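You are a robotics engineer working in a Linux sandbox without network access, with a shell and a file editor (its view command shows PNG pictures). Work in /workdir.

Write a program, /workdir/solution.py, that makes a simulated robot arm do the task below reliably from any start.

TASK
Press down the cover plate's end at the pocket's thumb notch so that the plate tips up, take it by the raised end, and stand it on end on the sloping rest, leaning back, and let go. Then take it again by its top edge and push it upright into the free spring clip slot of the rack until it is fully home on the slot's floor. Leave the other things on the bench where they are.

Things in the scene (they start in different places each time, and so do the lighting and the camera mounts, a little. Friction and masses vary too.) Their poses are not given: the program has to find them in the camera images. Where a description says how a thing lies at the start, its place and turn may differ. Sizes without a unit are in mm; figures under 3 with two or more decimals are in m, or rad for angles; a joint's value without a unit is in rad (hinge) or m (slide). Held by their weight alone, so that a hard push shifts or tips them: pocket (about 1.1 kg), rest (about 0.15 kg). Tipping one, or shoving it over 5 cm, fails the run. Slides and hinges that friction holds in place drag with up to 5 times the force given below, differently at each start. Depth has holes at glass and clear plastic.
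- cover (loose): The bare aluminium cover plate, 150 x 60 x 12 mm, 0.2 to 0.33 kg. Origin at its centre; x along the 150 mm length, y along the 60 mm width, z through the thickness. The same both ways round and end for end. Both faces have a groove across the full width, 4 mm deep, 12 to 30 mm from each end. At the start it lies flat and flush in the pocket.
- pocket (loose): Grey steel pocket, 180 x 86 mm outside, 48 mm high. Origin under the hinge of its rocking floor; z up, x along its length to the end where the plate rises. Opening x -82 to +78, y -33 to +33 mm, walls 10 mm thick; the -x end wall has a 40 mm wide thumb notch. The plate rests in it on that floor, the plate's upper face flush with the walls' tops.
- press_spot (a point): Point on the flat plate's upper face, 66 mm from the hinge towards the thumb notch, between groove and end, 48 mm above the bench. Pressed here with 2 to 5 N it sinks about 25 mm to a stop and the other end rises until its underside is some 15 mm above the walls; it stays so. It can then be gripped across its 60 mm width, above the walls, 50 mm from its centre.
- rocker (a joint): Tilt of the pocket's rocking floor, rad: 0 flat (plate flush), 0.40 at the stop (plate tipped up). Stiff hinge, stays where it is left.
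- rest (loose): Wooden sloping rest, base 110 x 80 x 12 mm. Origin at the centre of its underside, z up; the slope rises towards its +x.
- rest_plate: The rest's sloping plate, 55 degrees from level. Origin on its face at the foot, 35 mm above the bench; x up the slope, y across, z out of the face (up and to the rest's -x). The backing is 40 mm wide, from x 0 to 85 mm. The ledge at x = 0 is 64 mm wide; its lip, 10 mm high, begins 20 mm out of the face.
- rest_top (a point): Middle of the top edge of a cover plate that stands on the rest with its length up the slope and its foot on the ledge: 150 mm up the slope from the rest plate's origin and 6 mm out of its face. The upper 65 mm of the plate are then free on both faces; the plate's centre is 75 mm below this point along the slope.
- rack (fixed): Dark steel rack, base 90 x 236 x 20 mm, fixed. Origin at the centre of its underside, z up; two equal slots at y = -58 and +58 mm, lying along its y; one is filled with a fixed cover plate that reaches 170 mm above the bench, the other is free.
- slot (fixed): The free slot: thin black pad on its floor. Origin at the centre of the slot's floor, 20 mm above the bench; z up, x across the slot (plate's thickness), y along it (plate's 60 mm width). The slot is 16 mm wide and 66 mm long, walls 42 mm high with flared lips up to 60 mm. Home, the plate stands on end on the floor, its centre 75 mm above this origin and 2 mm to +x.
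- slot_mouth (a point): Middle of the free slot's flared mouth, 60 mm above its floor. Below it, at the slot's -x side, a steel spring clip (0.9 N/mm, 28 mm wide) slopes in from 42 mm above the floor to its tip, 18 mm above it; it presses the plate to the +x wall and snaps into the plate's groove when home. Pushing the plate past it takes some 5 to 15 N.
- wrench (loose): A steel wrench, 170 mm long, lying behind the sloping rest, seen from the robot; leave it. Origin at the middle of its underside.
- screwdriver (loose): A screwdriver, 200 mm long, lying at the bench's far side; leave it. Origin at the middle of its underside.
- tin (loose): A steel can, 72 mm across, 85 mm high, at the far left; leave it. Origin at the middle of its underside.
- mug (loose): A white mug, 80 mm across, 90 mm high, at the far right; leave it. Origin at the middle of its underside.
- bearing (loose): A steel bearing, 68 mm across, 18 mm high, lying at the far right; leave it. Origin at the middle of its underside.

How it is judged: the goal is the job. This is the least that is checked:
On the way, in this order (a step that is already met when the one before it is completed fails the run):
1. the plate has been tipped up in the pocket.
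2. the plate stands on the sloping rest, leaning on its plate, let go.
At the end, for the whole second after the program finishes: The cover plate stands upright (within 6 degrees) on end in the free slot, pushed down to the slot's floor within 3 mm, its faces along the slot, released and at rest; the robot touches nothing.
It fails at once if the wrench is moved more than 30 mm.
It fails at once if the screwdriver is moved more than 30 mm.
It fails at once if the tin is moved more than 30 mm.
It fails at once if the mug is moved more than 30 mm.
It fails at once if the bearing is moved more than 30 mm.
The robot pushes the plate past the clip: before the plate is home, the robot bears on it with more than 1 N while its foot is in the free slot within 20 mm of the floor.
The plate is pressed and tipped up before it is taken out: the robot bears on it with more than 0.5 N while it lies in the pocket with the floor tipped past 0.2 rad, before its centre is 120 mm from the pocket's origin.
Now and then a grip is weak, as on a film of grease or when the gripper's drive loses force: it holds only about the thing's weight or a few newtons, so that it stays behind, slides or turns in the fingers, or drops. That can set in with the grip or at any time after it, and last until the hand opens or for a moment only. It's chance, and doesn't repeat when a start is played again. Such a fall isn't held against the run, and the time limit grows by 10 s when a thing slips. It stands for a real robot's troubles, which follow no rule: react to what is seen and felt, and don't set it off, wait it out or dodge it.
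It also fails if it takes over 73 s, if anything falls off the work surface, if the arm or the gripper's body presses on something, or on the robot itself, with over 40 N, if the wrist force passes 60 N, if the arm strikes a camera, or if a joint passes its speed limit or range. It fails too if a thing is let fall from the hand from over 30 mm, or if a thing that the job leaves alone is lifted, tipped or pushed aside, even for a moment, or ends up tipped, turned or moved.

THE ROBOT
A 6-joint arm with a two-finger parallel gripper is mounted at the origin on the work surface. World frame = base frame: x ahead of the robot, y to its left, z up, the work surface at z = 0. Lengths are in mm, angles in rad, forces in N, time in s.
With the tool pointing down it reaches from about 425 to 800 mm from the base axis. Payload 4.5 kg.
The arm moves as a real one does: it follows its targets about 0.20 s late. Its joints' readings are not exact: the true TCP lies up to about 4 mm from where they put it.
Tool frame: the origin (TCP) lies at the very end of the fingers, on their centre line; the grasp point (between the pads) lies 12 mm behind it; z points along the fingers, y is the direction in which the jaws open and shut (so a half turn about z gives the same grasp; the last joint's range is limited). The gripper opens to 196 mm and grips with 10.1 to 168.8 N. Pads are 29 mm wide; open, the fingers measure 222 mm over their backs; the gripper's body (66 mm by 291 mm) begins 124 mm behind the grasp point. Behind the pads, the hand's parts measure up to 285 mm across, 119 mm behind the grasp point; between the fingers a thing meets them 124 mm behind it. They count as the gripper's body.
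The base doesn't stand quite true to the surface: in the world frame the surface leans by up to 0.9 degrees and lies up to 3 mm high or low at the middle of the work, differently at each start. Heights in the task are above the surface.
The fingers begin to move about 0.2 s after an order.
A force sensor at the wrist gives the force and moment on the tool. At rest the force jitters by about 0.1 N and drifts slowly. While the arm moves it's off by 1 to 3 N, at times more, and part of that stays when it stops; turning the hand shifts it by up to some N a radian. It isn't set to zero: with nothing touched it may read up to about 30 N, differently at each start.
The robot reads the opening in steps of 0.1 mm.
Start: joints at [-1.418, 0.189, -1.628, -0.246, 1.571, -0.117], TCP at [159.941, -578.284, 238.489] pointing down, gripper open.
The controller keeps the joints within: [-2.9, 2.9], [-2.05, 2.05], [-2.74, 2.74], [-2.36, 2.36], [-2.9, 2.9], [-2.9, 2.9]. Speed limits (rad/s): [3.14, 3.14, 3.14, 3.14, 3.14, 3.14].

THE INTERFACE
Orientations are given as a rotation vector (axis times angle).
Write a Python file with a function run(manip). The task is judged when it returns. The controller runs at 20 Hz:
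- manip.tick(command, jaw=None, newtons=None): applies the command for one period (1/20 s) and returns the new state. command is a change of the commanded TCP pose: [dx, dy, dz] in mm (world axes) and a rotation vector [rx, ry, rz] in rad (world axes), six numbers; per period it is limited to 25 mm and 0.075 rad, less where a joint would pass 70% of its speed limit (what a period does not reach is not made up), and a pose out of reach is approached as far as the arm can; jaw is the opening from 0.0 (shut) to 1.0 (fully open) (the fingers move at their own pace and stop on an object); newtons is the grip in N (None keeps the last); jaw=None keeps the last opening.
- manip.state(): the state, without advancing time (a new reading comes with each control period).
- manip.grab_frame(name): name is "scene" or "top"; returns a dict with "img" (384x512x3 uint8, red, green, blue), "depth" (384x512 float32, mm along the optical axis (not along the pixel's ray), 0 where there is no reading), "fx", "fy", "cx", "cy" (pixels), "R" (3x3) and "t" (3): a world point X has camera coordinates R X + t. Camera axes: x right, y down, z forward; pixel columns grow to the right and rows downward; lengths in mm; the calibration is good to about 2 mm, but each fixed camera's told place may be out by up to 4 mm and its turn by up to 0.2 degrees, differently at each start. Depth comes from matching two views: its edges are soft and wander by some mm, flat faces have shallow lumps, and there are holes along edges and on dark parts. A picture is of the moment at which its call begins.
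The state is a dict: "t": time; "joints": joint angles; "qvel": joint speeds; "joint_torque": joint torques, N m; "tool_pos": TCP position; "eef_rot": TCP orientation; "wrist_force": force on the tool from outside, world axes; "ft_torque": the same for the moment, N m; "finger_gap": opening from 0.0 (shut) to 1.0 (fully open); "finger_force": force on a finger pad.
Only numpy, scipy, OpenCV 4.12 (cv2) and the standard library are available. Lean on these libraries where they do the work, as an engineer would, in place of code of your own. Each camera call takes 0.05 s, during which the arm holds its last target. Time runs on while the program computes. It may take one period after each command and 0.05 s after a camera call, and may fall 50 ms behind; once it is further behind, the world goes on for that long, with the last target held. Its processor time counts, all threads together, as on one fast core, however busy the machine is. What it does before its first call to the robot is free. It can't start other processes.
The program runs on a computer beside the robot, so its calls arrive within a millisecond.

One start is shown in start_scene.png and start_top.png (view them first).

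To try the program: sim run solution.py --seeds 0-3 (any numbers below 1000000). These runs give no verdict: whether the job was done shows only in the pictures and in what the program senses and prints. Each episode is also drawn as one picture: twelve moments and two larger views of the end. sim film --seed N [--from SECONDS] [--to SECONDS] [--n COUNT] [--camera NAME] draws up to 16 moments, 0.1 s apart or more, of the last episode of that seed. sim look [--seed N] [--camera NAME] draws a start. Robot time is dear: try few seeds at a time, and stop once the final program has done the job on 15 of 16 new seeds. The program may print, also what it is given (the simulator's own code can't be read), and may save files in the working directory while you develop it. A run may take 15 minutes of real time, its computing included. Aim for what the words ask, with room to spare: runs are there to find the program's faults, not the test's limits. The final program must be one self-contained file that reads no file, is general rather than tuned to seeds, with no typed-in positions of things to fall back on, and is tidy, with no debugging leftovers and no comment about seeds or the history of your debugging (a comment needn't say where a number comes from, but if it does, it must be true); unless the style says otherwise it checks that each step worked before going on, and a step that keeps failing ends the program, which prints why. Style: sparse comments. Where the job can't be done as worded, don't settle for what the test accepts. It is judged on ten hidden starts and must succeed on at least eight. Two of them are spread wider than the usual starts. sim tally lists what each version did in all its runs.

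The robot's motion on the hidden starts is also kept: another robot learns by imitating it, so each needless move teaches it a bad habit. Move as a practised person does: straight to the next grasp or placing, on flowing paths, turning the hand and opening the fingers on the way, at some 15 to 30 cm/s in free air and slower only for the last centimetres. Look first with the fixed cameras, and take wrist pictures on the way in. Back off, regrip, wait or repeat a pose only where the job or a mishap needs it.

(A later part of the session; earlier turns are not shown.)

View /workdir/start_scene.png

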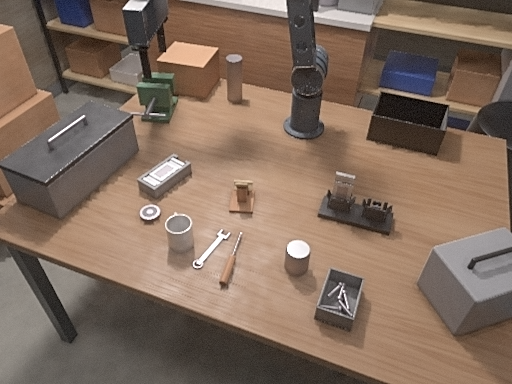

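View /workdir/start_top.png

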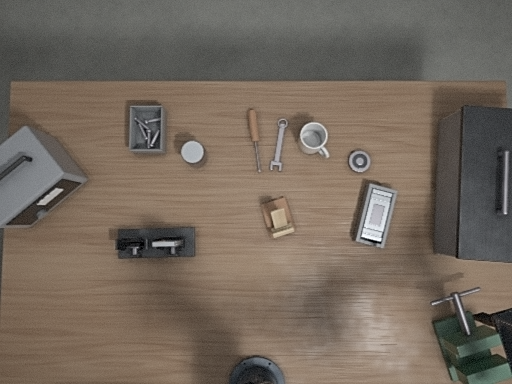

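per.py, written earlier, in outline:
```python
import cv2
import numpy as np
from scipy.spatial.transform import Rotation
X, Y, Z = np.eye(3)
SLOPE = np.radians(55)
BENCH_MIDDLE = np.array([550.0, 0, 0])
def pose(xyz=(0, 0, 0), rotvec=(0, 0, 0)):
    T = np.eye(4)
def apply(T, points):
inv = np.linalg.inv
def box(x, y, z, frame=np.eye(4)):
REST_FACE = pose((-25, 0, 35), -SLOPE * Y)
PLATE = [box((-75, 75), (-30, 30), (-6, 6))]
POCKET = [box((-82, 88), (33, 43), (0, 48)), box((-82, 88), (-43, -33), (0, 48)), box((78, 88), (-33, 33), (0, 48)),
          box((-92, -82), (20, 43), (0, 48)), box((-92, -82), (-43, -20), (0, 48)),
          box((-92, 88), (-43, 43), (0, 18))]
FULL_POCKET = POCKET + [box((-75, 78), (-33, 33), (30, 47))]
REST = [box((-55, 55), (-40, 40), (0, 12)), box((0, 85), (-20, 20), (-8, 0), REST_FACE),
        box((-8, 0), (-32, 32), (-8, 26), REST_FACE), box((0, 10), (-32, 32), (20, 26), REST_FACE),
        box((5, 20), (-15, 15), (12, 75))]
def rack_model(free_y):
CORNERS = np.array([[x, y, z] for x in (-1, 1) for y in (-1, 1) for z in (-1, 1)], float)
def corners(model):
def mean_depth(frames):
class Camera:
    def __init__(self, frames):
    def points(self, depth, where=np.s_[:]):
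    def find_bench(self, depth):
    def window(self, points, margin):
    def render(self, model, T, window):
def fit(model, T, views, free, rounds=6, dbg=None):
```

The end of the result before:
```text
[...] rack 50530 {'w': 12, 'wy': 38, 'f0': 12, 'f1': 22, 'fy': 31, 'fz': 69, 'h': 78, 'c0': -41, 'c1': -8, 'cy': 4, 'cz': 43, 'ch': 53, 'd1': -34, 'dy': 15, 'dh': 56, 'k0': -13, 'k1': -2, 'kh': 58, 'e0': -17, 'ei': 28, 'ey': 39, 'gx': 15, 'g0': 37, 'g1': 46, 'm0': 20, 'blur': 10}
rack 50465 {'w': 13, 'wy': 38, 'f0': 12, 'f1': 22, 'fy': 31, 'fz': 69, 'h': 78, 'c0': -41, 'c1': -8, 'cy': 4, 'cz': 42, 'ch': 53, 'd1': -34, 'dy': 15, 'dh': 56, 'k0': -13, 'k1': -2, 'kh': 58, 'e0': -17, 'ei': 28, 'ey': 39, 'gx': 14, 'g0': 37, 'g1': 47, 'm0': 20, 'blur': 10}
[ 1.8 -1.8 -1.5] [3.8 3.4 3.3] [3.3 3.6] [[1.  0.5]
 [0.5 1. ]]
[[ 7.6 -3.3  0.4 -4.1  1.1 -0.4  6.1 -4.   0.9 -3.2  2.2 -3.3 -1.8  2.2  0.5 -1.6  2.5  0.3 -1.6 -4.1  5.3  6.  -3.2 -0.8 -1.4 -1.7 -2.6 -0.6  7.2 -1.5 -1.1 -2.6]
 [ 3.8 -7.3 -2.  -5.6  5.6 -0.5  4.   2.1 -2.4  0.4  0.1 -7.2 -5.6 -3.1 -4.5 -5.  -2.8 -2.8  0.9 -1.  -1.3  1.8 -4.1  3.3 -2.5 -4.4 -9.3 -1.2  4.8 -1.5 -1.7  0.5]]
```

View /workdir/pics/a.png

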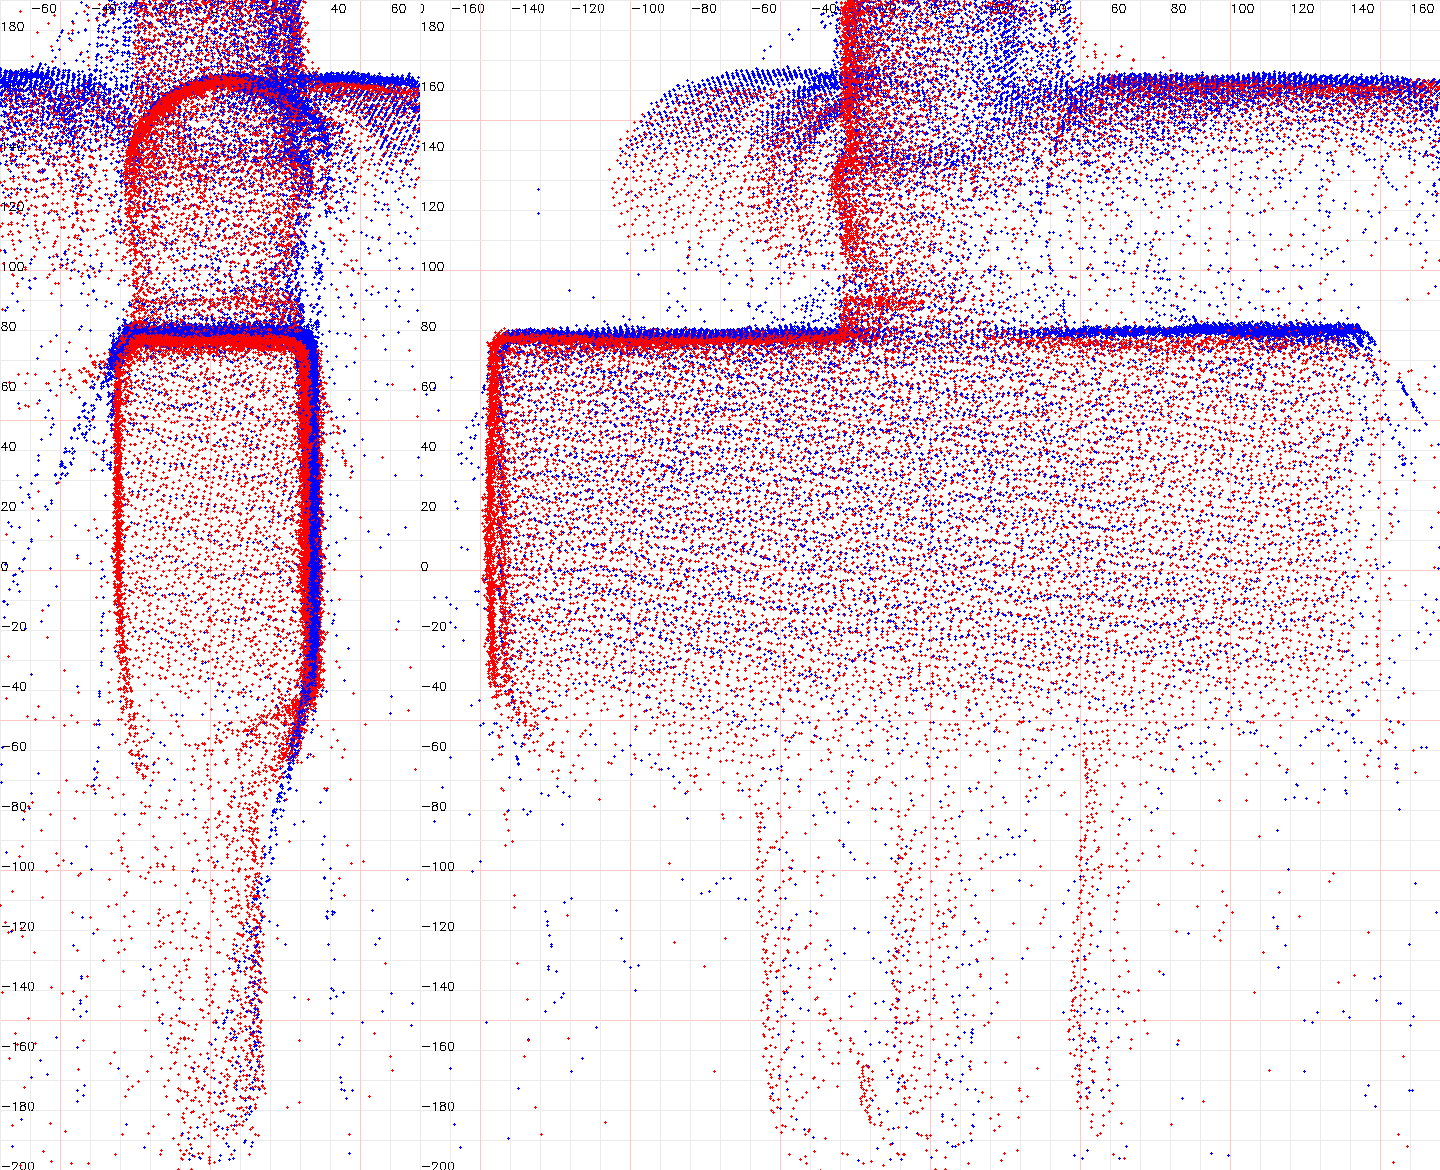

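```bash
cd /workdir; python3 - <<'E'
import pickle, numpy as np
np.set_printoptions(suppress=True,precision=3,linewidth=160)
log,shots=pickle.load(open('data/ex1.pk','rb'))
for i in range(0,200,3): s=log[i][0]; print(i,s['ft_torque'],s['wrist_force'],s['finger_force'])
from per import *
s,fr=pickle.load(open('data/s3.pkl','rb')); c=Camera(fr['top']); P=c.points(c.start_depth)[c.start_depth>0]
for y in range(-800,800,50):
    print(y,[int(np.percentile(np.r_[0,P[(abs(P[:,0]-x)<25)&(abs(P[:,1]-y)<25),2]],98)) for x in range(150,900,50)])
E
```

```text
0 [-0.007 -0.076  0.051] [ 6.338 -0.233  0.679] 0.0
3 [-0.057 -0.011  0.041] [ 5.691 -0.769  1.043] 0.0
6 [-0.083  0.009  0.042] [ 5.104 -0.819 -0.249] 0.0
9 [-0.068  0.003  0.042] [ 4.667 -1.964  0.747] 0.0
12 [-0.05  -0.011  0.044] [ 5.874 -0.262  0.707] 0.0
15 [-0.035 -0.025  0.054] [ 5.218  0.185 -1.249] 0.0
18 [-0.03  -0.038  0.047] [ 5.821 -0.167 -0.059] 0.0
21 [-0.011 -0.055  0.038] [ 6.49   0.147 -0.497] 0.0
24 [ 0.007 -0.065  0.026] [ 5.418 -0.469  1.171] 0.0
27 [ 0.036 -0.067  0.029] [ 5.928 -0.284 -0.022] 0.0
30 [ 0.027 -0.082  0.034] [ 6.375 -1.626 -0.102] 0.0
33 [ 0.045 -0.1    0.021] [6.576 0.451 1.66 ] 0.0
36 [ 0.049 -0.114  0.02 ] [ 5.602 -1.195  0.554] 0.0
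39 [ 0.067 -0.125  0.016] [5.573 0.863 0.959] 0.0
42 [ 0.064 -0.149  0.016] [5.435 0.613 0.691] 0.0
45 [ 0.06  -0.126  0.008] [6.599 0.148 0.071] 0.0
48 [ 0.021 -0.079  0.009] [ 5.457 -0.274  0.206] 0.0
51 [ 0.003 -0.062  0.002] [ 5.303 -0.216 -0.098] 0.0
54 [-0.001 -0.052  0.01 ] [ 5.179 -0.152  0.175] 0.0
57 [-0.103 -0.067  0.013] [ 5.473 -1.198  0.002] 0.0
60 [-0.111 -0.014  0.013] [ 5.186 -1.573 -0.329] 0.0
63 [-0.08  0.05  0.01] [ 4.786 -1.317  0.31 ] 0.0
66 [-0.069  0.136 -0.001] [ 5.958 -1.353  0.573] 0.0
69 [-0.027  0.236  0.005] [ 6.1    0.697 -0.075] 0.0
72 [0.017 0.366 0.018] [ 5.734 -0.145  0.633] 0.0
75 [0.045 0.474 0.02 ] [5.526 0.013 0.49 ] 0.0
78 [0.063 0.588 0.029] [ 5.668 -0.117  0.129] 0.0
81 [0.1   0.674 0.046] [5.791 0.666 0.478] 0.0
84 [0.116 0.732 0.053] [5.252 1.664 0.342] 0.0
87 [0.054 0.758 0.028] [5.408 0.644 0.624] 0.0
90 [0.009 0.754 0.015] [ 5.065  0.302 -0.179] 0.0
93 [0.002 0.763 0.009] [ 5.046 -0.008 -0.203] 0.0
96 [-0.019  0.762  0.009] [ 5.484 -0.296  0.363] 0.0
99 [-0.041  0.773 -0.011] [ 5.06  -0.772  0.218] 0.0
102 [ 0.01   0.73  -0.007] [ 5.433 -0.262  0.618] 0.0
105 [0.086 0.646 0.013] [3.818 0.042 0.105] 0.0
108 [0.188 0.522 0.019] [ 4.562 -1.05   0.935] 0.0
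111 [0.283 0.358 0.026] [ 4.696 -1.288  0.458] 0.0
114 [0.377 0.168 0.032] [ 5.153  1.366 -0.55 ] 0.0
117 [ 0.454 -0.061  0.047] [ 5.086 -0.069  0.59 ] 0.0
120 [ 0.496 -0.298  0.058] [ 6.158  1.404 -0.654] 0.0
123 [ 0.491 -0.533  0.055] [ 6.362 -0.173 -0.447] 0.0
126 [ 0.484 -0.778  0.056] [ 6.021  0.84  -0.531] 0.0
129 [ 0.428 -0.998  0.051] [ 7.345  0.774 -0.218] 0.0
132 [ 0.346 -1.192  0.047] [ 6.826  0.209 -0.279] 0.0
135 [ 0.265 -1.338  0.047] [ 6.131 -0.005 -0.843] 0.0
138 [ 0.162 -1.45   0.044] [ 6.973 -0.437 -0.994] 0.0
141 [ 0.082 -1.53   0.045] [ 6.372 -0.704 -0.373] 0.0
144 [ 0.037 -1.577  0.034] [ 6.298 -0.932 -0.135] 0.0
147 [ 0.011 -1.569  0.044] [ 6.162 -0.289 -0.084] 0.0
150 [-0.008 -1.576  0.04 ] [ 6.256 -0.547 -0.16 ] 0.0
153 [-0.007 -1.574  0.041] [ 6.08  -0.409  0.025] 0.0
156 [-0.061 -1.6    0.086] [ 6.393 -0.965 -0.646] 0.0
159 [-0.103 -1.57   0.099] [ 6.737 -1.856 -0.844] 0.0
162 [-0.091 -1.491  0.094] [ 7.007 -0.234 -0.911] 0.0
165 [-0.065 -1.34   0.074] [ 6.797 -1.016  0.112] 0.0
168 [-0.034 -1.148  0.057] [ 5.943 -0.782  0.311] 0.0
171 [-0.025 -0.917  0.056] [ 7.223 -1.988  1.535] 0.0
174 [ 0.011 -0.681  0.042] [ 5.64  -0.528  0.354] 0.0
177 [ 0.039 -0.456  0.045] [5.532 0.487 0.8  ] 0.0
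180 [ 0.07  -0.255  0.048] [ 6.111 -0.057  0.547] 0.0
183 [ 0.09  -0.108  0.045] [6.202 0.991 0.068] 0.0
186 [ 0.052 -0.057  0.051] [ 6.047 -0.188 -0.091] 0.0
189 [-0.001 -0.058  0.051] [ 6.094 -0.254 -0.09 ] 0.0
192 [-0.011 -0.047  0.047] [ 6.035 -0.371  0.209] 0.0
195 [-0.019 -0.087  0.053] [ 6.879 -0.412  0.119] 0.0
198 [-0.025 -0.175  0.053] [ 7.643 -0.662 -0.054] 0.0
-800 [0, 0, 7, 3, 8, 0, 0, 0, 0, 0, 0, 0, 0, 0, 8]
-750 [0, 0, 17, 2, 28, 0, 0, 0, 0, 0, 0, 0, 0, 101, 23]
-700 [92, 13, 28, 9, 16, 170, 171, 172, 181, 181, 188, 182, 170, 170, 97]
-650 [202, 167, 113, 89, 21, 171, 171, 202, 205, 205, 204, 197, 171, 171, 78]
-600 [164, 149, 230, 98, 3, 171, 172, 171, 171, 171, 171, 171, 170, 171, 72]
-550 [381, 423, 384, 418, 2, 170, 171, 170, 170, 170, 170, 169, 168, 167, 4]
-500 [2, 3, 447, 459, 3, 2, 2, 4, 3, 3, 2, 4, 4, 2, 2]
-450 [3, 3, 3, 2, 3, 3, 4, 3, 2, 2, 2, 4, 4, 2, 3]
-400 [4, 4, 4, 2, 3, 2, 38, 47, 47, 39, 26, 3, 4, 2, 3]
-350 [3, 2, 3, 3, 3, 3, 36, 50, 52, 50, 49, 3, 3, 3, 4]
-300 [3, 3, 3, 2, 3, 3, 46, 49, 49, 50, 47, 21, 19, 3, 2]
-250 [4, 4, 3, 3, 3, 3, 3, 5, 2, 3, 3, 18, 18, 3, 3]
-200 [3, 2, 2, 2, 3, 2, 3, 4, 4, 3, 2, 54, 75, 6, 2]
-150 [3, 2, 2, 2, 2, 3, 2, 3, 2, 3, 55, 74, 78, 68, 2]
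-100 [3, 3, 2, 2, 3, 3, 3, 3, 4, 4, 3, 73, 70, 6, 2]
-50 [382, 2, 2, 2, 3, 3, 2, 2, 2, 3, 3, 3, 8, 5, 3]
0 [378, 3, 3, 2, 2, 55, 83, 98, 2, 4, 9, 9, 6, 23, 24]
50 [358, 2, 2, 3, 3, 54, 78, 94, 1, 3, 3, 4, 10, 14, 13]
100 [3, 3, 3, 1, 3, 3, 3, 3, 2, 3, 3, 3, 38, 29, 3]
150 [2, 3, 3, 2, 3, 3, 2, 4, 3, 5, 2, 4, 86, 87, 18]
200 [2, 3, 4, 4, 64, 55, 4, 3, 3, 3, 3, 3, 84, 85, 17]
250 [2, 2, 3, 4, 155, 167, 3, 2, 3, 3, 4, 3, 2, 2, 3]
300 [2, 2, 3, 3, 100, 167, 20, 4, 4, 2, 2, 47, 50, 51, 52]
350 [2, 3, 4, 3, 49, 73, 21, 3, 2, 3, 4, 53, 28, 26, 50]
400 [2, 2, 2, 2, 52, 75, 62, 3, 2, 2, 4, 52, 51, 54, 49]
450 [3, 4, 3, 4, 16, 60, 16, 4, 4, 2, 3, 3, 3, 3, 3]
500 [3, 3, 3, 2, 2, 3, 3, 4, 2, 3, 3, 3, 5, 2, 2]
550 [3, 3, 4, 2, 3, 3, 2, 3, 2, 169, 171, 160, 5, 2, 2]
600 [2, 3, 2, 2, 3, 3, 3, 2, 168, 170, 202, 171, 167, 3, 3]
650 [3, 2, 2, 2, 3, 3, 3, 168, 171, 204, 205, 171, 172, 2, 2]
700 [2, 3, 2, 2, 3, 1, 4, 170, 171, 204, 181, 170, 156, 23, 1]
750 [4, 3, 2, 2, 2, 3, 31, 47, 0, 0, 0, 133, 50, 31, 2]
```

```bash
cd /workdir; cat > solution.py <<'E'
"""Tip the cover plate out of its pocket, stand it on the rest, and push it home in the rack.

Poses are 4x4 matrices in the bench frame (z = 0 on the surface), lengths in mm.
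The plate's x axis points from its foot to the end that is held.
"""
from collections import deque

import cv2
import numpy as np
from scipy.ndimage import gaussian_filter1d
from scipy.spatial.transform import Rotation

cv2.setNumThreads(1)
inv = np.linalg.inv
X, Y, Z = np.eye(3)

DT = 0.05
SPEED, ACCEL, MM_PER_RAD = 290.0, 900.0, 260.0
FULL_GAP, OPEN_GAP, GRIP_FORCE = 196.0, 86.0, 80.0
SLOPE, TIPPED = np.radians(55), 0.40
BENCH_MIDDLE = np.array([550.0, 0, 0])
MAX_MISHAPS = 4


class Mishap(Exception):
    """A step did not work; the plate has to be looked for again."""


class GiveUp(Exception):
    """The job cannot go on."""


# ---------------------------------------------------------------- geometry

def pose(xyz=(0, 0, 0), rotvec=(0, 0, 0)):
    T = np.eye(4)
    T[:3, :3] = cv2.Rodrigues(np.array(rotvec, float))[0]
    T[:3, 3] = xyz
    return T


def turn(rotvec):
    return pose(rotvec=rotvec)


def rotvec_between(A, B):
    return Rotation.from_matrix(B[:3, :3] @ A[:3, :3].T).as_rotvec()


def apply(T, points):
    return np.asarray(points) @ T[:3, :3].T + T[:3, 3]


def box(x, y, z, frame=np.eye(4)):
    spans = np.array([x, y, z], float)
    return frame @ pose(spans.mean(1)), abs(spans[:, 1] - spans[:, 0]) / 2


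def placed(model, T):
    return [(T @ frame, half) for frame, half in model]


def corners(model):
    signs = np.indices((2, 2, 2)).reshape(3, -1).T * 2 - 1
    return np.vstack([apply(frame, signs * half) for frame, half in model])


DOWN = turn(np.pi * X)
END_FOR_END = turn(np.pi * Z)
FOOT = pose((-75, 0, 0))
FLAT_IN_POCKET = pose((0, 0, 42))
ROCKED = pose((0, 0, 33), -TIPPED * Y) @ pose((0, 0, -33))
REST_FACE = pose((-25, 0, 35), -SLOPE * Y)
ON_REST = REST_FACE @ pose((75, 0, 6))
IN_SLOT = pose((2, 0, 75), -np.pi / 2 * Y)

PLATE = [box((-75, 75), (-30, 30), (-6, 6))]
POCKET = [box((-92, 88), (-43, 43), (0, 13)), box((78, 88), (-33, 33), (0, 48)),
          box((-82, 88), (33, 43), (0, 48)), box((-82, 88), (-43, -33), (0, 48)),
          box((-92, -82), (20, 43), (0, 48)), box((-92, -82), (-43, -20), (0, 48))]
ROCKER = [box((-75, 75), (-30, 30), (30, 36))]
FULL_POCKET = POCKET + [box((-75, 75), (-30, 30), (30, 47))]
REST = [box((-55, 55), (-40, 40), (0, 12)), box((3, 19), (-15, 15), (12, 74)),
        box((0, 85), (-20, 20), (-6, 0), REST_FACE), box((-6, 0), (-32, 32), (-10, 26), REST_FACE),
        box((0, 10), (-32, 32), (20, 26), REST_FACE)]
HAND_BODY = [box((-33, 33), (-145.5, 145.5), (-268, -136))]


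def rack_model(free_y):
    parts = [box((-45, 45), (-118, 118), (0, 20)), box((-4, 8), (-free_y - 30, -free_y + 30), (20, 170))]
    for y in (-58, 58):
        parts += [box((8, 13), (y - 38, y + 38), (20, 62)), box((12, 22), (y - 31, y + 31), (69, 78)),
                  box((-41, -34), (y - 15, y + 15), (20, 56)), box((-41, -8), (y - 4, y + 4), (42, 53)),
                  box((-13, -2), (y - 14, y + 14), (40, 58))]
        for s in (-1, 1):
            parts += [box((-17, 13), (y + s * 30, y + s * 39), (20, 62)),
                      box((-14, 14), (y + s * 37, y + s * 47), (69, 78)),
                      box((-22, -12), (y + s * 20, y + s * 31), (69, 78))]
    return parts


def hand_model(gap):
    return HAND_BODY + [box((-14.5, 14.5), (s * gap / 2, s * (gap / 2 + 13)), (-136, 0)) for s in (-1, 1)]


def grasp(along, lean, depth=12.0):
    """Tool pose in the plate frame, jaws across the width. Lean 0 is square to the face, pi/2 in line."""
    return pose((along, 0, 0), lean * Y) @ DOWN @ pose((0, 0, depth))


def reach_margin(tool):
    """How far (mm) the shoulder-to-wrist distance stays from both a folded and a straight elbow."""
    axis = tool[:3, 2]
    wrist = tool[:3, 3] - 317.6 * axis
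    radius = np.hypot(*wrist[:2])
    swing = np.arctan2(wrist[1], wrist[0]) - np.arcsin(min(70.1 / radius, 1))
    ahead = np.array([np.cos(swing), np.sin(swing), 0])
    pitch = np.arctan2(-axis[2], axis @ ahead)
    stretch = np.hypot(wrist @ ahead - 224.5 * np.sin(pitch), wrist[2] - 264.4 - 224.5 * np.cos(pitch))
    return min(stretch - 155, 680 - stretch)


def first_good(options, margin, enough):
    return max(options, key=lambda option: min(margin(option), enough))


# ---------------------------------------------------------------- vision

def mean_depth(frames):
    depths = np.array([f["depth"] for f in frames])
    return depths.sum(0) / np.maximum((depths > 0).sum(0), 1).astype(np.float32)


class Camera:
    """A fixed camera, posed in the bench frame by the plane that it sees."""

    def __init__(self, name, frames):
        f = frames[0]
        self.name = name
        self.focal, self.centre = np.array([f["fx"], f["fy"]]), np.array([f["cx"], f["cy"]])
        v, u = np.indices(f["depth"].shape, np.float32)
        self.rays = np.dstack([(u - f["cx"]) / f["fx"], (v - f["cy"]) / f["fy"], np.ones_like(u)]).astype(np.float32)
        self.pose = np.eye(4)
        self.pose[:3, :3], self.pose[:3, 3] = f["R"].T, -f["R"].T @ f["t"]
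        self.start_depth = mean_depth(frames)
        self.bench_in_world = self.find_bench()
        self.pose = inv(self.bench_in_world) @ self.pose
        self.bare_bench = (self.pose[2, 3] / np.maximum(-self.rays @ self.pose[2, :3], 0.05)).astype(np.float32)
        self.backdrop = np.where(self.start_depth > 0, self.start_depth, self.bare_bench)

    def points(self, depth, where=np.s_[:]):
        return apply(self.pose, self.rays[where] * depth[where][..., None])

    def find_bench(self):
        p = self.points(self.start_depth, np.s_[::3, ::3]).reshape(-1, 3) - BENCH_MIDDLE
        p = p[(abs(p) < (330, 520, 25)).all(1)]
        A = np.c_[p[:, :2], np.ones(len(p))]
        keep = slice(None)
        for band in (10, 6, 4, 4, 4):
            c = np.linalg.lstsq(A[keep], p[keep, 2], rcond=None)[0]
            keep = abs(A @ c - p[:, 2]) < band
        return pose(BENCH_MIDDLE + c[2] * Z, (c[1], -c[0], 0)) @ pose(-BENCH_MIDDLE)

    def window(self, model, margin):
        p = apply(inv(self.pose), corners(model))
        uv = p[:, :2] / p[:, 2:] * self.focal + self.centre
        size = np.array(self.rays.shape[1::-1])
        lo = np.clip(uv.min(0) - margin, 0, size - 2).astype(int)
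        hi = np.clip(uv.max(0) + margin + 1, lo + 2, size).astype(int)
        return np.s_[lo[1]:hi[1], lo[0]:hi[0]]

    def render(self, model, background, window):
        depth = background[window].copy()
        rays = np.ascontiguousarray(self.rays[window].reshape(-1, 3).T)
        for frame, half in model:
            M = (inv(frame) @ self.pose).astype(np.float32)
            step = 1 / (M[:3, :3] @ rays + 1e-9)
            middle, reach = -M[:3, 3:] * step, half[:, None].astype(np.float32) * abs(step)
            near, far = (middle - reach).max(0), (middle + reach).min(0)
            np.minimum(depth, np.where(near < far, near, np.inf).reshape(depth.shape), out=depth)
        return depth

    def drawn_over(self, background, model):
        depth, window = background.copy(), self.window(model, 1)
        depth[window] = self.render(model, background, window)
        return depth

    def erase(self, model):
        covered = self.drawn_over(self.bare_bench, model) < self.bare_bench
        covered = cv2.dilate(covered.astype(np.uint8), np.ones((5, 5))) > 0
        self.backdrop = np.where(covered, self.bare_bench, self.backdrop)


class View:
    """A depth picture, and what it would show without the thing that is sought."""

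    def __init__(self, camera, depth, background):
        self.camera, self.depth, self.background = camera, depth, background


def fit(model, T, views, free, rounds=4):
    """Refine the free coordinates (x, y, z, rx, ry, rz) of a pose by comparing rendered with measured depth."""
    steps = np.array([2, 2, 2, 0.03, 0.03, 0.03])
    windows = [v.camera.window(placed(model, T), 5) for v in views]
    seen = np.concatenate([v.depth[w].ravel() for v, w in zip(views, windows)])

    def rendered(change):
        boxes = placed(model, T @ pose(change[:3], change[3:]))
        return np.concatenate([cv2.GaussianBlur(v.camera.render(boxes, v.background, w), (0, 0), 1).ravel()
                               for v, w in zip(views, windows)])

    for _ in range(rounds):
        change = np.zeros(6)
        error = rendered(change) - seen
        J = np.array([(rendered(d) - rendered(-d)) / 2 for d in np.diag(steps)[free]]).T
        # Edges wander, so a pixel counts for less the steeper the depth is there.
        variance = 9 + 0.5 * (J ** 2).sum(1)
        weight = (seen > 0) / (variance + error ** 2 / 4)
        normal = J.T @ (J * weight[:, None]) + 0.1 * np.eye(len(free))
        change[free] = -np.linalg.solve(normal, J.T @ (weight * error)) * steps[free]
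        T = T @ pose(change[:3], change[3:])
    return T


def votes(plate, views):
    """Counts of the pixels that speak for and against a plate at this pose; hidden ones abstain."""
    boxes, pro, con = placed(PLATE, plate), 0, 0
    for v in views:
        w = v.camera.window(boxes, 2)
        model, seen, behind = v.camera.render(boxes, v.background, w), v.depth[w], v.background[w]
        inside = cv2.erode((behind - model > 7).astype(np.uint8), np.ones((3, 3))) > 0
        error = (seen - model)[inside & (seen > 0)]
        band = np.minimum((behind - model) / 2, 11)[inside & (seen > 0)]
        pro += (abs(error) < band).sum()
        con += (error > band).sum() + ((error < -band) & (error > -50)).sum()
    return pro, con


def evidence(plate, views):
    pro, con = votes(plate, views)
    return pro - con


def height_map(points, cell):
    heights = np.zeros((int(1000 / cell), int(1600 / cell)), np.float32)
    index = np.round((points[:, :2] + (0, 800)) / cell).astype(int)
    ok = ((index >= 0) & (index < heights.shape)).all(1)
    np.maximum.at(heights, tuple(index[ok].T), points[ok, 2])
    return heights


def things_seen(camera, depth, ceiling):
    """Points on the bench, without the robot and the blur round it."""
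    p = camera.points(depth)
    robot = (depth > 0) & ((p[..., 2] > ceiling) | (np.hypot(p[..., 0], p[..., 1]) < 200))
    return p[(depth > 0) & (cv2.dilate(robot.astype(np.uint8), np.ones((7, 7))) == 0)]


def match(points, models):
    """Rough pose on the bench, and index, of the model that fits the height map best."""
    cell, lo, hi = 6.0, np.array([38, 35]), np.array([150, 232])
    heights = np.sqrt(height_map(points, cell)[lo[0]:hi[0], lo[1]:hi[1]] + 4)
    best = (np.inf,)
    for index, model in enumerate(models):
        grid = np.indices((12, 24, 2)).reshape(3, -1).T / (11, 23, 1) * 2 - 1
        surface = np.vstack([apply(frame, grid * half) for frame, half in model])
        r = int(np.hypot(*surface[:, :2].T).max() / cell) + 3
        fine = np.zeros((6 * r + 3, 6 * r + 3), np.float32)
        np.maximum.at(fine, tuple(np.round(surface[:, :2].T * 3 / cell).astype(int) + 3 * r + 1), surface[:, 2])
        fine = cv2.dilate(cv2.morphologyEx(fine, cv2.MORPH_CLOSE, np.ones((9, 9))), np.ones((3, 3)))
        for degrees in range(-72, 73, 6):
            M = cv2.getRotationMatrix2D((3 * r + 1, 3 * r + 1), degrees, 1)
            shape = np.ascontiguousarray(cv2.warpAffine(fine, M, fine.shape)[1::3, 1::3])
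            mask = cv2.dilate((shape > 3).astype(np.float32), np.ones((5, 5)))
            cost = cv2.matchTemplate(heights, np.sqrt(shape + 4), cv2.TM_SQDIFF, mask=mask) / mask.sum()
            value, _, at, _ = cv2.minMaxLoc(cost)
            if value < best[0]:
                xy = (lo + at[::-1] + r) * cell - (0, 800)
                best = value, pose((*xy, 0), np.radians(degrees) * Z), index
    return best


class Bench:
    """Where the pocket, rest, slot and obstacles are."""

    def __init__(self, manip):
        self.cameras = top, scene = [Camera(name, [manip.grab_frame(name) for _ in range(2)])
                                     for name in ("top", "scene")]
        points = things_seen(top, top.start_depth, 225)
        self.heights = height_map(points, 5)
        self.envelope = cv2.dilate(self.heights, cv2.getStructuringElement(cv2.MORPH_ELLIPSE, (19, 19)))
        view = View(top, top.start_depth, top.bare_bench)
        self.pocket, _ = self.find("pocket", [FULL_POCKET], points, view)
        self.rest, _ = self.find("rest", [REST], points, view)
        rack, side = self.find("rack", [rack_model(-58), rack_model(58)], points, view)
        self.slot = rack @ pose((0, (-58, 58)[side], 20))
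        self.align(scene, [(FULL_POCKET, self.pocket), (rack_model((-58, 58)[side])[:2], rack), (REST, self.rest)])
        for camera in self.cameras:
            camera.erase(placed(FULL_POCKET, self.pocket))
            camera.erase(placed(REST, self.rest))

    @staticmethod
    def find(name, models, points, view):
        cost, rough, index = match(points, models)
        if cost > 6:
            raise GiveUp(f"the {name} is not to be seen")
        return fit(models[index], rough, [view], [0, 1, 5]), index

    @staticmethod
    def align(camera, fixtures):
        """Shift a camera so that it sees the fixtures where the top camera does."""
        view = View(camera, camera.start_depth, camera.bare_bench)
        shifts = [fit(model, T, [view], [0, 1], 6)[:3, 3] - T[:3, 3] for model, T in fixtures]
        camera.pose = pose(-np.median(shifts, 0)) @ camera.pose

    def lift_needed(self, points, heights):
        index = np.round((points[..., :2] + (0, 800)) / 5).astype(int)
        index = np.clip(index, 0, np.array(heights.shape) - 1)
        return (heights[index[..., 0], index[..., 1]] - points[..., 2]).max(-1)


# ---------------------------------------------------------------- motion

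class Arm:
    def __init__(self, manip, bench_in_world):
        self.manip, self.bench_in_world = manip, bench_in_world.copy()
        self.state = manip.state()
        self.world_target = pose(self.state["tool_pos"], self.state["eef_rot"])
        self.jaw = self.gap
        self.forces = deque([self.state["wrist_force"]], 4)

    @property
    def tool(self):
        return inv(self.bench_in_world) @ pose(self.state["tool_pos"], self.state["eef_rot"])

    @property
    def target(self):
        return inv(self.bench_in_world) @ self.world_target

    @property
    def gap(self):
        return self.state["finger_gap"] * FULL_GAP

    def step(self, target):
        world = self.bench_in_world @ target
        shift, spin = world[:3, 3] - self.world_target[:3, 3], rotvec_between(self.world_target, world)
        share = 1 / max(1, np.linalg.norm(shift) / 24, np.linalg.norm(spin) / 0.072)
        self.state = self.manip.tick(np.r_[shift, spin] * share, jaw=self.jaw / FULL_GAP, newtons=GRIP_FORCE)
        self.world_target[:3, :3] = turn(spin * share)[:3, :3] @ self.world_target[:3, :3]
        self.world_target[:3, 3] += shift * share
        self.forces.append(self.state["wrist_force"])

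    def wait(self, done, seconds):
        for _ in range(round(seconds / DT)):
            if done():
                return True
            self.step(self.target)
        return done()

    def arrive(self, within):
        return self.wait(lambda: np.linalg.norm((self.tool - self.target)[:3, 3]) < within, 0.6)

    def follow(self, waypoints, offset=np.eye(4), rounding=14.0, each_step=None, glance=None):
        """Flow through the waypoints, which are poses of a frame in which the tool lies at offset."""
        start = self.target @ inv(offset)
        knots = np.array([np.r_[T[:3, 3], rotvec_between(start, T) * MM_PER_RAD] for T in [start, *waypoints]])
        along = np.r_[0, np.cumsum(np.linalg.norm(np.diff(knots, axis=0), axis=1) + 1e-6)]
        samples = np.linspace(0, along[-1], int(along[-1] / 2) + 4)
        path = np.array([np.interp(samples, along, column) for column in knots.T]).T
        pad = int(2 * rounding) + 1
        path = np.pad(path, ((pad, pad), (0, 0)), "reflect", reflect_type="odd")
        path = gaussian_filter1d(path, rounding / 2, axis=0)[pad:-pad]
        times = self.timing(path)

        def at(t):
            point = np.array([np.interp(t, times, column) for column in path.T])
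            T = turn(point[3:] / MM_PER_RAD) @ start
            T[:3, 3] = point[:3]
            return T @ offset

        t, glance_due = 0.0, 0.55
        while t < times[-1]:
            t += DT
            if glance and glance_due < t < times[-1] - 0.3:
                # The target is held during a picture, so lead by half a period to keep the pace even.
                self.step(at(t + DT / 2))
                glance()
                t, glance_due = t + DT, t + 0.55
            else:
                self.step(at(t))
            if each_step:
                each_step()

    @staticmethod
    def timing(path):
        chords = np.diff(path, axis=0)
        lengths = np.linalg.norm(chords, axis=1) + 1e-9
        bend = np.linalg.norm(np.diff(chords / lengths[:, None], axis=0), axis=1) / lengths[1:]
        speed = np.r_[0, np.minimum(SPEED, np.sqrt(ACCEL / (bend + 1e-9))), 0]
        for i, length in enumerate(lengths):
            speed[i + 1] = min(speed[i + 1], np.sqrt(speed[i] ** 2 + 2 * ACCEL * length))
        for i, length in reversed(list(enumerate(lengths))):
            speed[i] = min(speed[i], np.sqrt(speed[i + 1] ** 2 + 2 * ACCEL * length))
        return np.r_[0, np.cumsum(2 * lengths / (speed[1:] + speed[:-1]))]

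    def feel(self, direction, distance, speed, zero, limit, give=0.0):
        """Creep ahead, yielding sideways, until the force passes the limit. Returns whether it did."""
        for _ in range(int(np.ceil(distance / (speed * DT)))):
            force = self.state["wrist_force"] - zero
            if -force @ direction > limit:
                return True
            side = force - direction * (force @ direction)
            size = np.linalg.norm(side) + 1e-9
            aside = side / size * min(give * max(size - 1.5, 0), 0.8)
            self.step(pose(direction * min(speed * DT, distance) + aside) @ self.target)
            distance -= speed * DT
        return False

    def relax(self):
        self.step(pose((self.tool - self.target)[:3, 3]) @ self.target)

    def force_now(self):
        return np.mean(self.forces, 0)


# ---------------------------------------------------------------- the job

class Job:
    def __init__(self, manip):
        self.manip = manip
        self.bench = Bench(manip)
        self.arm = Arm(manip, self.bench.cameras[0].bench_in_world)
        self.plate = self.bench.pocket @ FLAT_IN_POCKET
        self.hold = None
        self.rocked = False

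    # -- looking

    def look(self, cameras=None, calibrate=True):
        """Take pictures; where the hand shows in them corrects the arm's place on the bench."""
        arm, bench = self.arm, self.bench
        shots = []
        for camera in cameras or bench.cameras:
            arm.state = self.manip.state()
            shots.append((camera, arm.tool, mean_depth([self.manip.grab_frame(camera.name)])))
        shift = np.zeros(3)
        if calibrate:
            camera, tool, depth = shots[0]
            shift = (fit(HAND_BODY, tool, [View(camera, depth, camera.backdrop)], [0, 1, 2], 3) - tool)[:3, 3]
            print("calib", arm.state["t"], shift.round(1))
            if np.linalg.norm(shift) > 14:
                shift = np.zeros(3)
            arm.bench_in_world = arm.bench_in_world @ pose(-shift)
        pocket = placed(POCKET, bench.pocket) + placed(ROCKER, bench.pocket @ ROCKED if self.rocked else bench.pocket)
        views = []
        for camera, tool, depth in shots:
            background = camera.backdrop
            for model in (pocket, placed(REST, bench.rest), placed(hand_model(arm.gap), pose(shift) @ tool)):
                background = camera.drawn_over(background, model)
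            views.append(View(camera, depth, background))
        return views, pose(shift) @ shots[-1][1]

    def confirm(self, expected, views, what):
        print(what, votes(expected, views), self.dbg(expected, views))
        pro, con = votes(expected, views)
        if pro < 15 or con > pro / 2:
            raise Mishap(f"the plate is not {what}")

    def dbg(self, expected, views):
        import builtins
        getattr(builtins, "SNAP", []).append((expected, [(v.camera.name, v.camera.pose, v.depth, v.background) for v in views]))
        return ""

    def check_gap(self):
        if not 55 < self.arm.gap < 66:
            self.hold = None
            raise Mishap("the plate slipped out of the fingers")

    def check_hold(self, views, tool):
        pro, con = votes(tool @ inv(self.hold), views)
        print("hold", self.arm.state["t"], pro, con, self.dbg(tool @ inv(self.hold), views))
        if con > 15 + pro / 2:
            raise Mishap("the plate moved in the fingers")

    def glance(self):
        self.check_hold(*self.look(self.bench.cameras[1:], calibrate=False))

    # -- moving

    def crossing(self, start, goal, offset):
        """Waypoints from start to goal that arch over whatever stands between them."""
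        tool_points = [(0, y, 0) for y in (-25, 25)] + [(0, y, -136) for y in np.linspace(-125, 125, 6)]
        points = apply(offset, tool_points)
        if self.hold is not None:
            points = np.vstack([points, apply(offset @ inv(self.hold), [(x, 0, -6) for x in (-75, -25, 25, 75)])])
        spin, shares = rotvec_between(start, goal), np.linspace(0, 1, 25)
        nearest = min(450, np.hypot(*start[:2, 3]), np.hypot(*goal[:2, 3]))
        poses = np.array([turn(spin * s) @ start for s in shares])
        poses[:, :3, 3] = start[:3, 3] + np.outer(shares, (goal - start)[:3, 3])
        radius = np.hypot(poses[:, 0, 3], poses[:, 1, 3])
        poses[:, :2, 3] *= np.maximum(1, (nearest + 0.3 * (radius - nearest)) / radius)[:, None]
        lift = self.bench.lift_needed(np.array([apply(T, points) for T in poses]), self.bench.envelope) + 22
        lift = np.maximum(lift, 0)
        for i in range(len(lift)):
            for j in range(i + 2, len(lift)):
                lift[i:j + 1] = np.maximum(lift[i:j + 1], np.linspace(lift[i], lift[j], j - i + 1))
        poses[:, 2, 3] += lift
        return [start, *poses, goal]

    def reach(self, tool, leave, approach):
        start = pose(leave) @ self.arm.target
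        self.arm.follow(self.crossing(start, tool @ pose(-approach * Z), np.eye(4)) + [tool], rounding=22)

    def carry(self, leave, arrival):
        """Bring the held plate's foot through the given poses, watching that it stays put in the hand."""
        offset = inv(FOOT) @ self.hold
        start = pose(leave) @ self.arm.target @ inv(offset)
        self.arm.follow(self.crossing(start, arrival[0], offset) + arrival[1:], offset, 18, self.check_gap, self.glance)
        self.arm.arrive(9)
        self.check_hold(*self.look())

    def grip(self, hold):
        arm = self.arm
        arm.arrive(6)
        arm.jaw = 0
        arm.wait(lambda: arm.state["finger_force"] > GRIP_FORCE / 2 or arm.gap < 50, 1.2)
        self.hold = inv(self.plate) @ arm.tool
        self.hold = pose((self.hold[0, 3], 0, self.hold[2, 3])) @ pose(-hold[:3, 3]) @ hold
        self.check_gap()

    def let_go(self):
        arm = self.arm
        self.plate, self.hold = arm.tool @ inv(self.hold), None
        arm.jaw = OPEN_GAP
        arm.wait(lambda: arm.gap > 68, 1.0)

    # -- steps

    def press(self):
        arm, bench = self.arm, self.bench
        rim = np.array([(x, y, -136) for x in (-45, 0, 45) for y in np.linspace(-160, 160, 33)])

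        def tool_at(x, z, spin):
            return bench.pocket @ pose((x, 0, z), spin * Z) @ DOWN

        spin = first_good((0, 0.4, -0.4, 0.8, -0.8, 1.57, -1.57),
                          lambda s: -bench.lift_needed(apply(tool_at(-66, 23, s), rim), bench.heights), 8)
        arm.jaw = 0
        self.reach(tool_at(-67, 62, spin), 0 * Z, 30)
        arm.arrive(9)
        self.look(bench.cameras[:1])
        zero = arm.force_now()
        for goal, speed in ((tool_at(-66, 47, spin), 50), (tool_at(-64, 27, spin), 45)):
            way = (goal - arm.target)[:3, 3]
            arm.feel(way / np.linalg.norm(way), np.linalg.norm(way), speed, zero, 32)
        drag = (arm.force_now() - zero)[2]
        arm.feel(-Z, 7, 16, zero, min(drag + 7, 34))
        print("press", arm.state["t"], drag, (inv(bench.pocket) @ arm.tool)[:3, 3].round(1))
        arm.relax()
        self.rocked = True
        self.plate = bench.pocket @ ROCKED @ FLAT_IN_POCKET
        self.confirm(self.plate, self.look(calibrate=False)[0], "tipped up")

    def take_raised_end(self):
        arm, bench = self.arm, self.bench

        def hold_for(lean):
            hold = grasp(54, lean)
            lowest = apply(self.plate @ hold, [(-14.5, 0, 0), (14.5, 0, 0)])[:, 2].min()
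            return inv(self.plate) @ pose(max(52 - lowest, 0) * Z) @ self.plate @ hold

        hold = first_good([hold_for(lean) for lean in np.radians([37, 42, 32, 47, 27, 52, 22])],
                          lambda h: min(reach_margin(self.plate @ h), reach_margin(bench.rest @ ON_REST @ h)), 50)
        tool = self.plate @ hold
        above = pose((72 - arm.target[2, 3]) * Z) @ arm.target
        over = pose(22 * Z - 40 * bench.pocket[:3, 0]) @ tool

        def open_when_clear():
            if arm.target[2, 3] > 40:
                arm.jaw = OPEN_GAP

        arm.follow([above, over, tool], each_step=open_when_clear)
        self.grip(hold)

    def stand_on_rest(self):
        arm, face = self.arm, self.bench.rest @ REST_FACE
        self.carry(45 * Z, [face @ pose((40, 0, 22)), face @ pose((15, 0, 10))])
        zero = arm.force_now()
        way = apply(face, (0, 0, 7)) - (arm.target @ inv(self.hold) @ FOOT)[:3, 3]
        direction = way / np.linalg.norm(way)
        touched = (arm.feel(direction, np.linalg.norm(way) - 3, 40, zero, 4)
                   or arm.feel(-face[:3, 0], 9, 14, zero, 2.5))
        print("rest", arm.state["t"], touched, (inv(face) @ arm.tool @ inv(self.hold) @ FOOT)[:3, 3].round(1))
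        arm.relax()
        self.let_go()
        across = (inv(face) @ self.plate)[1, 3]
        self.plate = self.bench.rest @ ON_REST @ pose(across * Y)
        self.confirm(self.plate, self.look(calibrate=False)[0], "on the rest")

    def take_top_edge(self):
        arm, bench = self.arm, self.bench
        hold = first_good([grasp(60, lean) for lean in np.radians(range(90, 44, -5))],
                          lambda h: min(reach_margin(pose(60 * Z) @ self.plate @ h),
                                        reach_margin(bench.slot @ IN_SLOT @ h)), 45)
        tool = self.plate @ hold
        arm.follow([arm.target @ pose(-28 * Z), tool @ pose(-32 * Z), tool])
        self.grip(hold)

    def insert(self):
        arm, slot = self.arm, self.bench.slot
        home = slot @ pose(-1 * X) @ IN_SLOT @ FOOT
        leave = 28 * self.plate[:3, 0] + 6 * self.plate[:3, 2]
        self.carry(leave, [pose(100 * Z) @ home, pose(68 * Z) @ home])
        zero = arm.force_now()

        def foot():
            return (inv(slot) @ arm.target @ inv(self.hold) @ FOOT)[:3, 3]

        way = (1, 0, 52) - foot()
        stopped = (arm.feel(way / np.linalg.norm(way) @ slot[:3, :3].T, np.linalg.norm(way), 60, zero, 20, 0.08)
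                   or arm.feel(-Z, foot()[2] - 4, 45, zero, 26, 0.08)
                   or arm.feel(-Z, 10, 14, zero, 22, 0.05))
        print("slot", arm.state["t"], stopped, (inv(slot) @ arm.tool @ inv(self.hold) @ FOOT)[:3, 3].round(1))
        arm.relax()
        self.let_go()
        self.plate = slot @ IN_SLOT
        arm.follow([arm.target @ pose(-55 * Z)])
        self.confirm(self.plate, self.look(calibrate=False)[0], "home")

    def do(self):
        self.press()
        self.take_raised_end()
        self.stand_on_rest()
        self.take_top_edge()
        self.insert()


def run(manip):
    try:
        Job(manip).do()
    except (GiveUp, Mishap) as reason:
        print(f"Stopped: {reason}.")
E
cat > t4.py <<'E'
import pickle,time
from solution import *
import solution
np.set_printoptions(suppress=True,precision=1,linewidth=170)
res=pickle.load(open('data/fine.pk','rb'))
class M:
    def __init__(s,i): s.s,s.fr=pickle.load(open(f'data/s{i}.pkl','rb')); s.k=0
    def grab_frame(s,n): s.k+=1; return s.fr[n][s.k%3]
om=solution.match
def mm(*a):
    r=om(*a); print(round(r[0],1),end=' '); return r
solution.match=mm
for i in range(32):
    t=time.time(); b=Bench(M(i)); t=time.time()-t
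    rk=res[i,'rack']; sl=rk[0]@pose((0,-58 if rk[2]=='rack+' else 58,20))
    print(i,round(t,2),*[np.r_[(inv(A)@B)[:2,3],np.degrees((inv(A)@B)[1,0])] for A,B in((res[i,'pock'][0],b.pocket),(res[i,'rest'][0],b.rest),(sl,b.slot))])
E
OMP_NUM_THREADS=1 python3 t4.py
```

```text
0.8 0.9 1.7 0 0.69 [-0.4 -1.9 -0.2] [-1.   0.6  0.1] [0.1 1.9 0. ]
1.3 0.8 2.4 1 0.74 [ 0.6  0.9 -0.1] [-0.2 -0.2  0.3] [-0.7 -1.  -0.2]
1.2 0.6 2.2 2 0.68 [-0.1  0.2  0.1] [-0.2 -0.1  2.1] [ 0.1  0.5 -0.1]
1.0 0.9 2.3 3 0.69 [ 0.2 -2.5 -0.2] [-0.2  0.2  1.4] [-1.7  2.4  0.1]
1.6 0.8 2.4 4 0.66 [-0.1 -2.  -0.2] [ 0.3 -0.6  1.2] [-1.4  1.1 -0.4]
1.3 0.6 1.8 5 0.7 [-0.5 -0.3 -0.2] [0.1 0.  0.1] [-0.6  0.2  0.2]
1.2 1.0 1.8 6 0.72 [-1.8 -2.3  0.3] [0.2 0.2 0.2] [-1.6  2.1 -0.4]
1.1 0.6 2.2 7 0.72 [ 1.2 -1.9 -0.3] [ 0.1 -0.5 -0.1] [ 0.5  1.7 -0. ]
1.5 1.0 2.1 8 0.86 [-0.4 -1.  -0.2] [-0.2  0.5 -0.3] [-0.7  1.6  0. ]
1.0 0.6 2.3 9 0.69 [-0.2  0.2 -0.1] [ 0.3 -0.6 -0.4] [-0.1 -0.3  0.2]
1.2 1.6 1.4 10 0.73 [-0.6 -2.5  0.2] [-1.2 -1.   0.1] [-0.1  1.3 -0.2]
0.9 0.7 1.8 11 0.66 [-1.   0.7 -0. ] [ 0.3  0.3 -1.1] [ 0.1 -0.3 -0.2]
1.1 0.5 1.3 12 0.66 [-0.7 -1.6 -0.2] [ 0.5 -0.4 -0. ] [-0.1  1.1  0.4]
1.4 0.7 1.2 13 0.66 [0.2 1.6 0. ] [-0.1  0.2 -0.1] [-0.4 -1.1  0.3]
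1.4 0.8 1.7 14 0.67 [-0.2 -0.9 -0. ] [-0.3  0.2  0.3] [-0.2  0.5  0.1]
1.3 0.9 1.5 15 0.72 [ 0.3  0.5 -0.4] [0.2 0.3 1.6] [-0.7 -0.5 -0.3]
1.5 0.8 2.5 16 0.9 [-0.2  1.4  0.1] [-0.3 -0.3  0.1] [-1.1 -1.   0.3]
1.2 0.7 2.0 17 0.68 [-0.1  0.6  0.1] [ 0.1 -0.2  0.3] [-0.4 -0.6 -0.1]
1.1 0.9 2.4 18 0.96 [ 0.7 -2.1  0.1] [1.2 0.4 0.6] [ 0.2  2.  -0.2]
1.0 0.7 1.8 19 0.92 [ 1.1 -1.6 -0.1] [-0.1 -0.3 -0.4] [-0.   1.2 -0.2]
1.5 0.9 1.5 20 1.06 [-0.2 -0.3  0.2] [ 0.1 -0.1  0.1] [-0.8 -0.4  0.4]
1.3 0.7 1.7 21 0.74 [-0.9 -2.  -0.1] [ 0.5 -0.7 -0.2] [-0.4  3.4  0.3]
0.8 1.2 1.6 22 0.67 [-0.1  0.   0.2] [ 0.   0.2 -0.4] [-0.1  0.4  0.1]
1.3 0.8 1.8 23 0.68 [-0.7  1.6  0. ] [ 0.4  0.  -0.5] [-0.6 -1.2 -0.2]
1.6 0.8 2.3 24 0.68 [-0.4 -1.9 -0. ] [ 0.2 -0.2  0.1] [-0.2  1.7  0.1]
1.3 1.2 1.6 25 0.66 [ 0.  -1.2 -0.1] [-0.4  0.5  0.5] [-0.1  0.6  0.2]
1.2 0.6 2.4 26 0.66 [-0.3  0.  -0.2] [-0.   0.4  0.1] [-0.4  0.3 -0.2]
0.8 1.1 1.8 27 0.67 [ 0.8 -0.5  0.1] [ 0.4  0.3 -0.5] [-1.   1.1 -0.1]
0.9 1.1 1.7 28 0.69 [-0.6 -0.6  0. ] [-0.5 -0.  -0.2] [-0.5  0.4  0.2]
1.1 0.7 1.7 29 0.66 [0.1 0.3 0.1] [ 0.   0.  -0.4] [-0.5 -0.2 -0.2]
1.7 0.5 2.2 30 0.67 [-0.7  0.4  0.8] [0.1 0.2 0.1] [ 0.5 -1.   0. ]
1.7 0.5 2.0 31 0.67 [-0.8 -2.7  0.1] [0.5 0.5 0.2] [-0.2  3.3 -0.4]
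```

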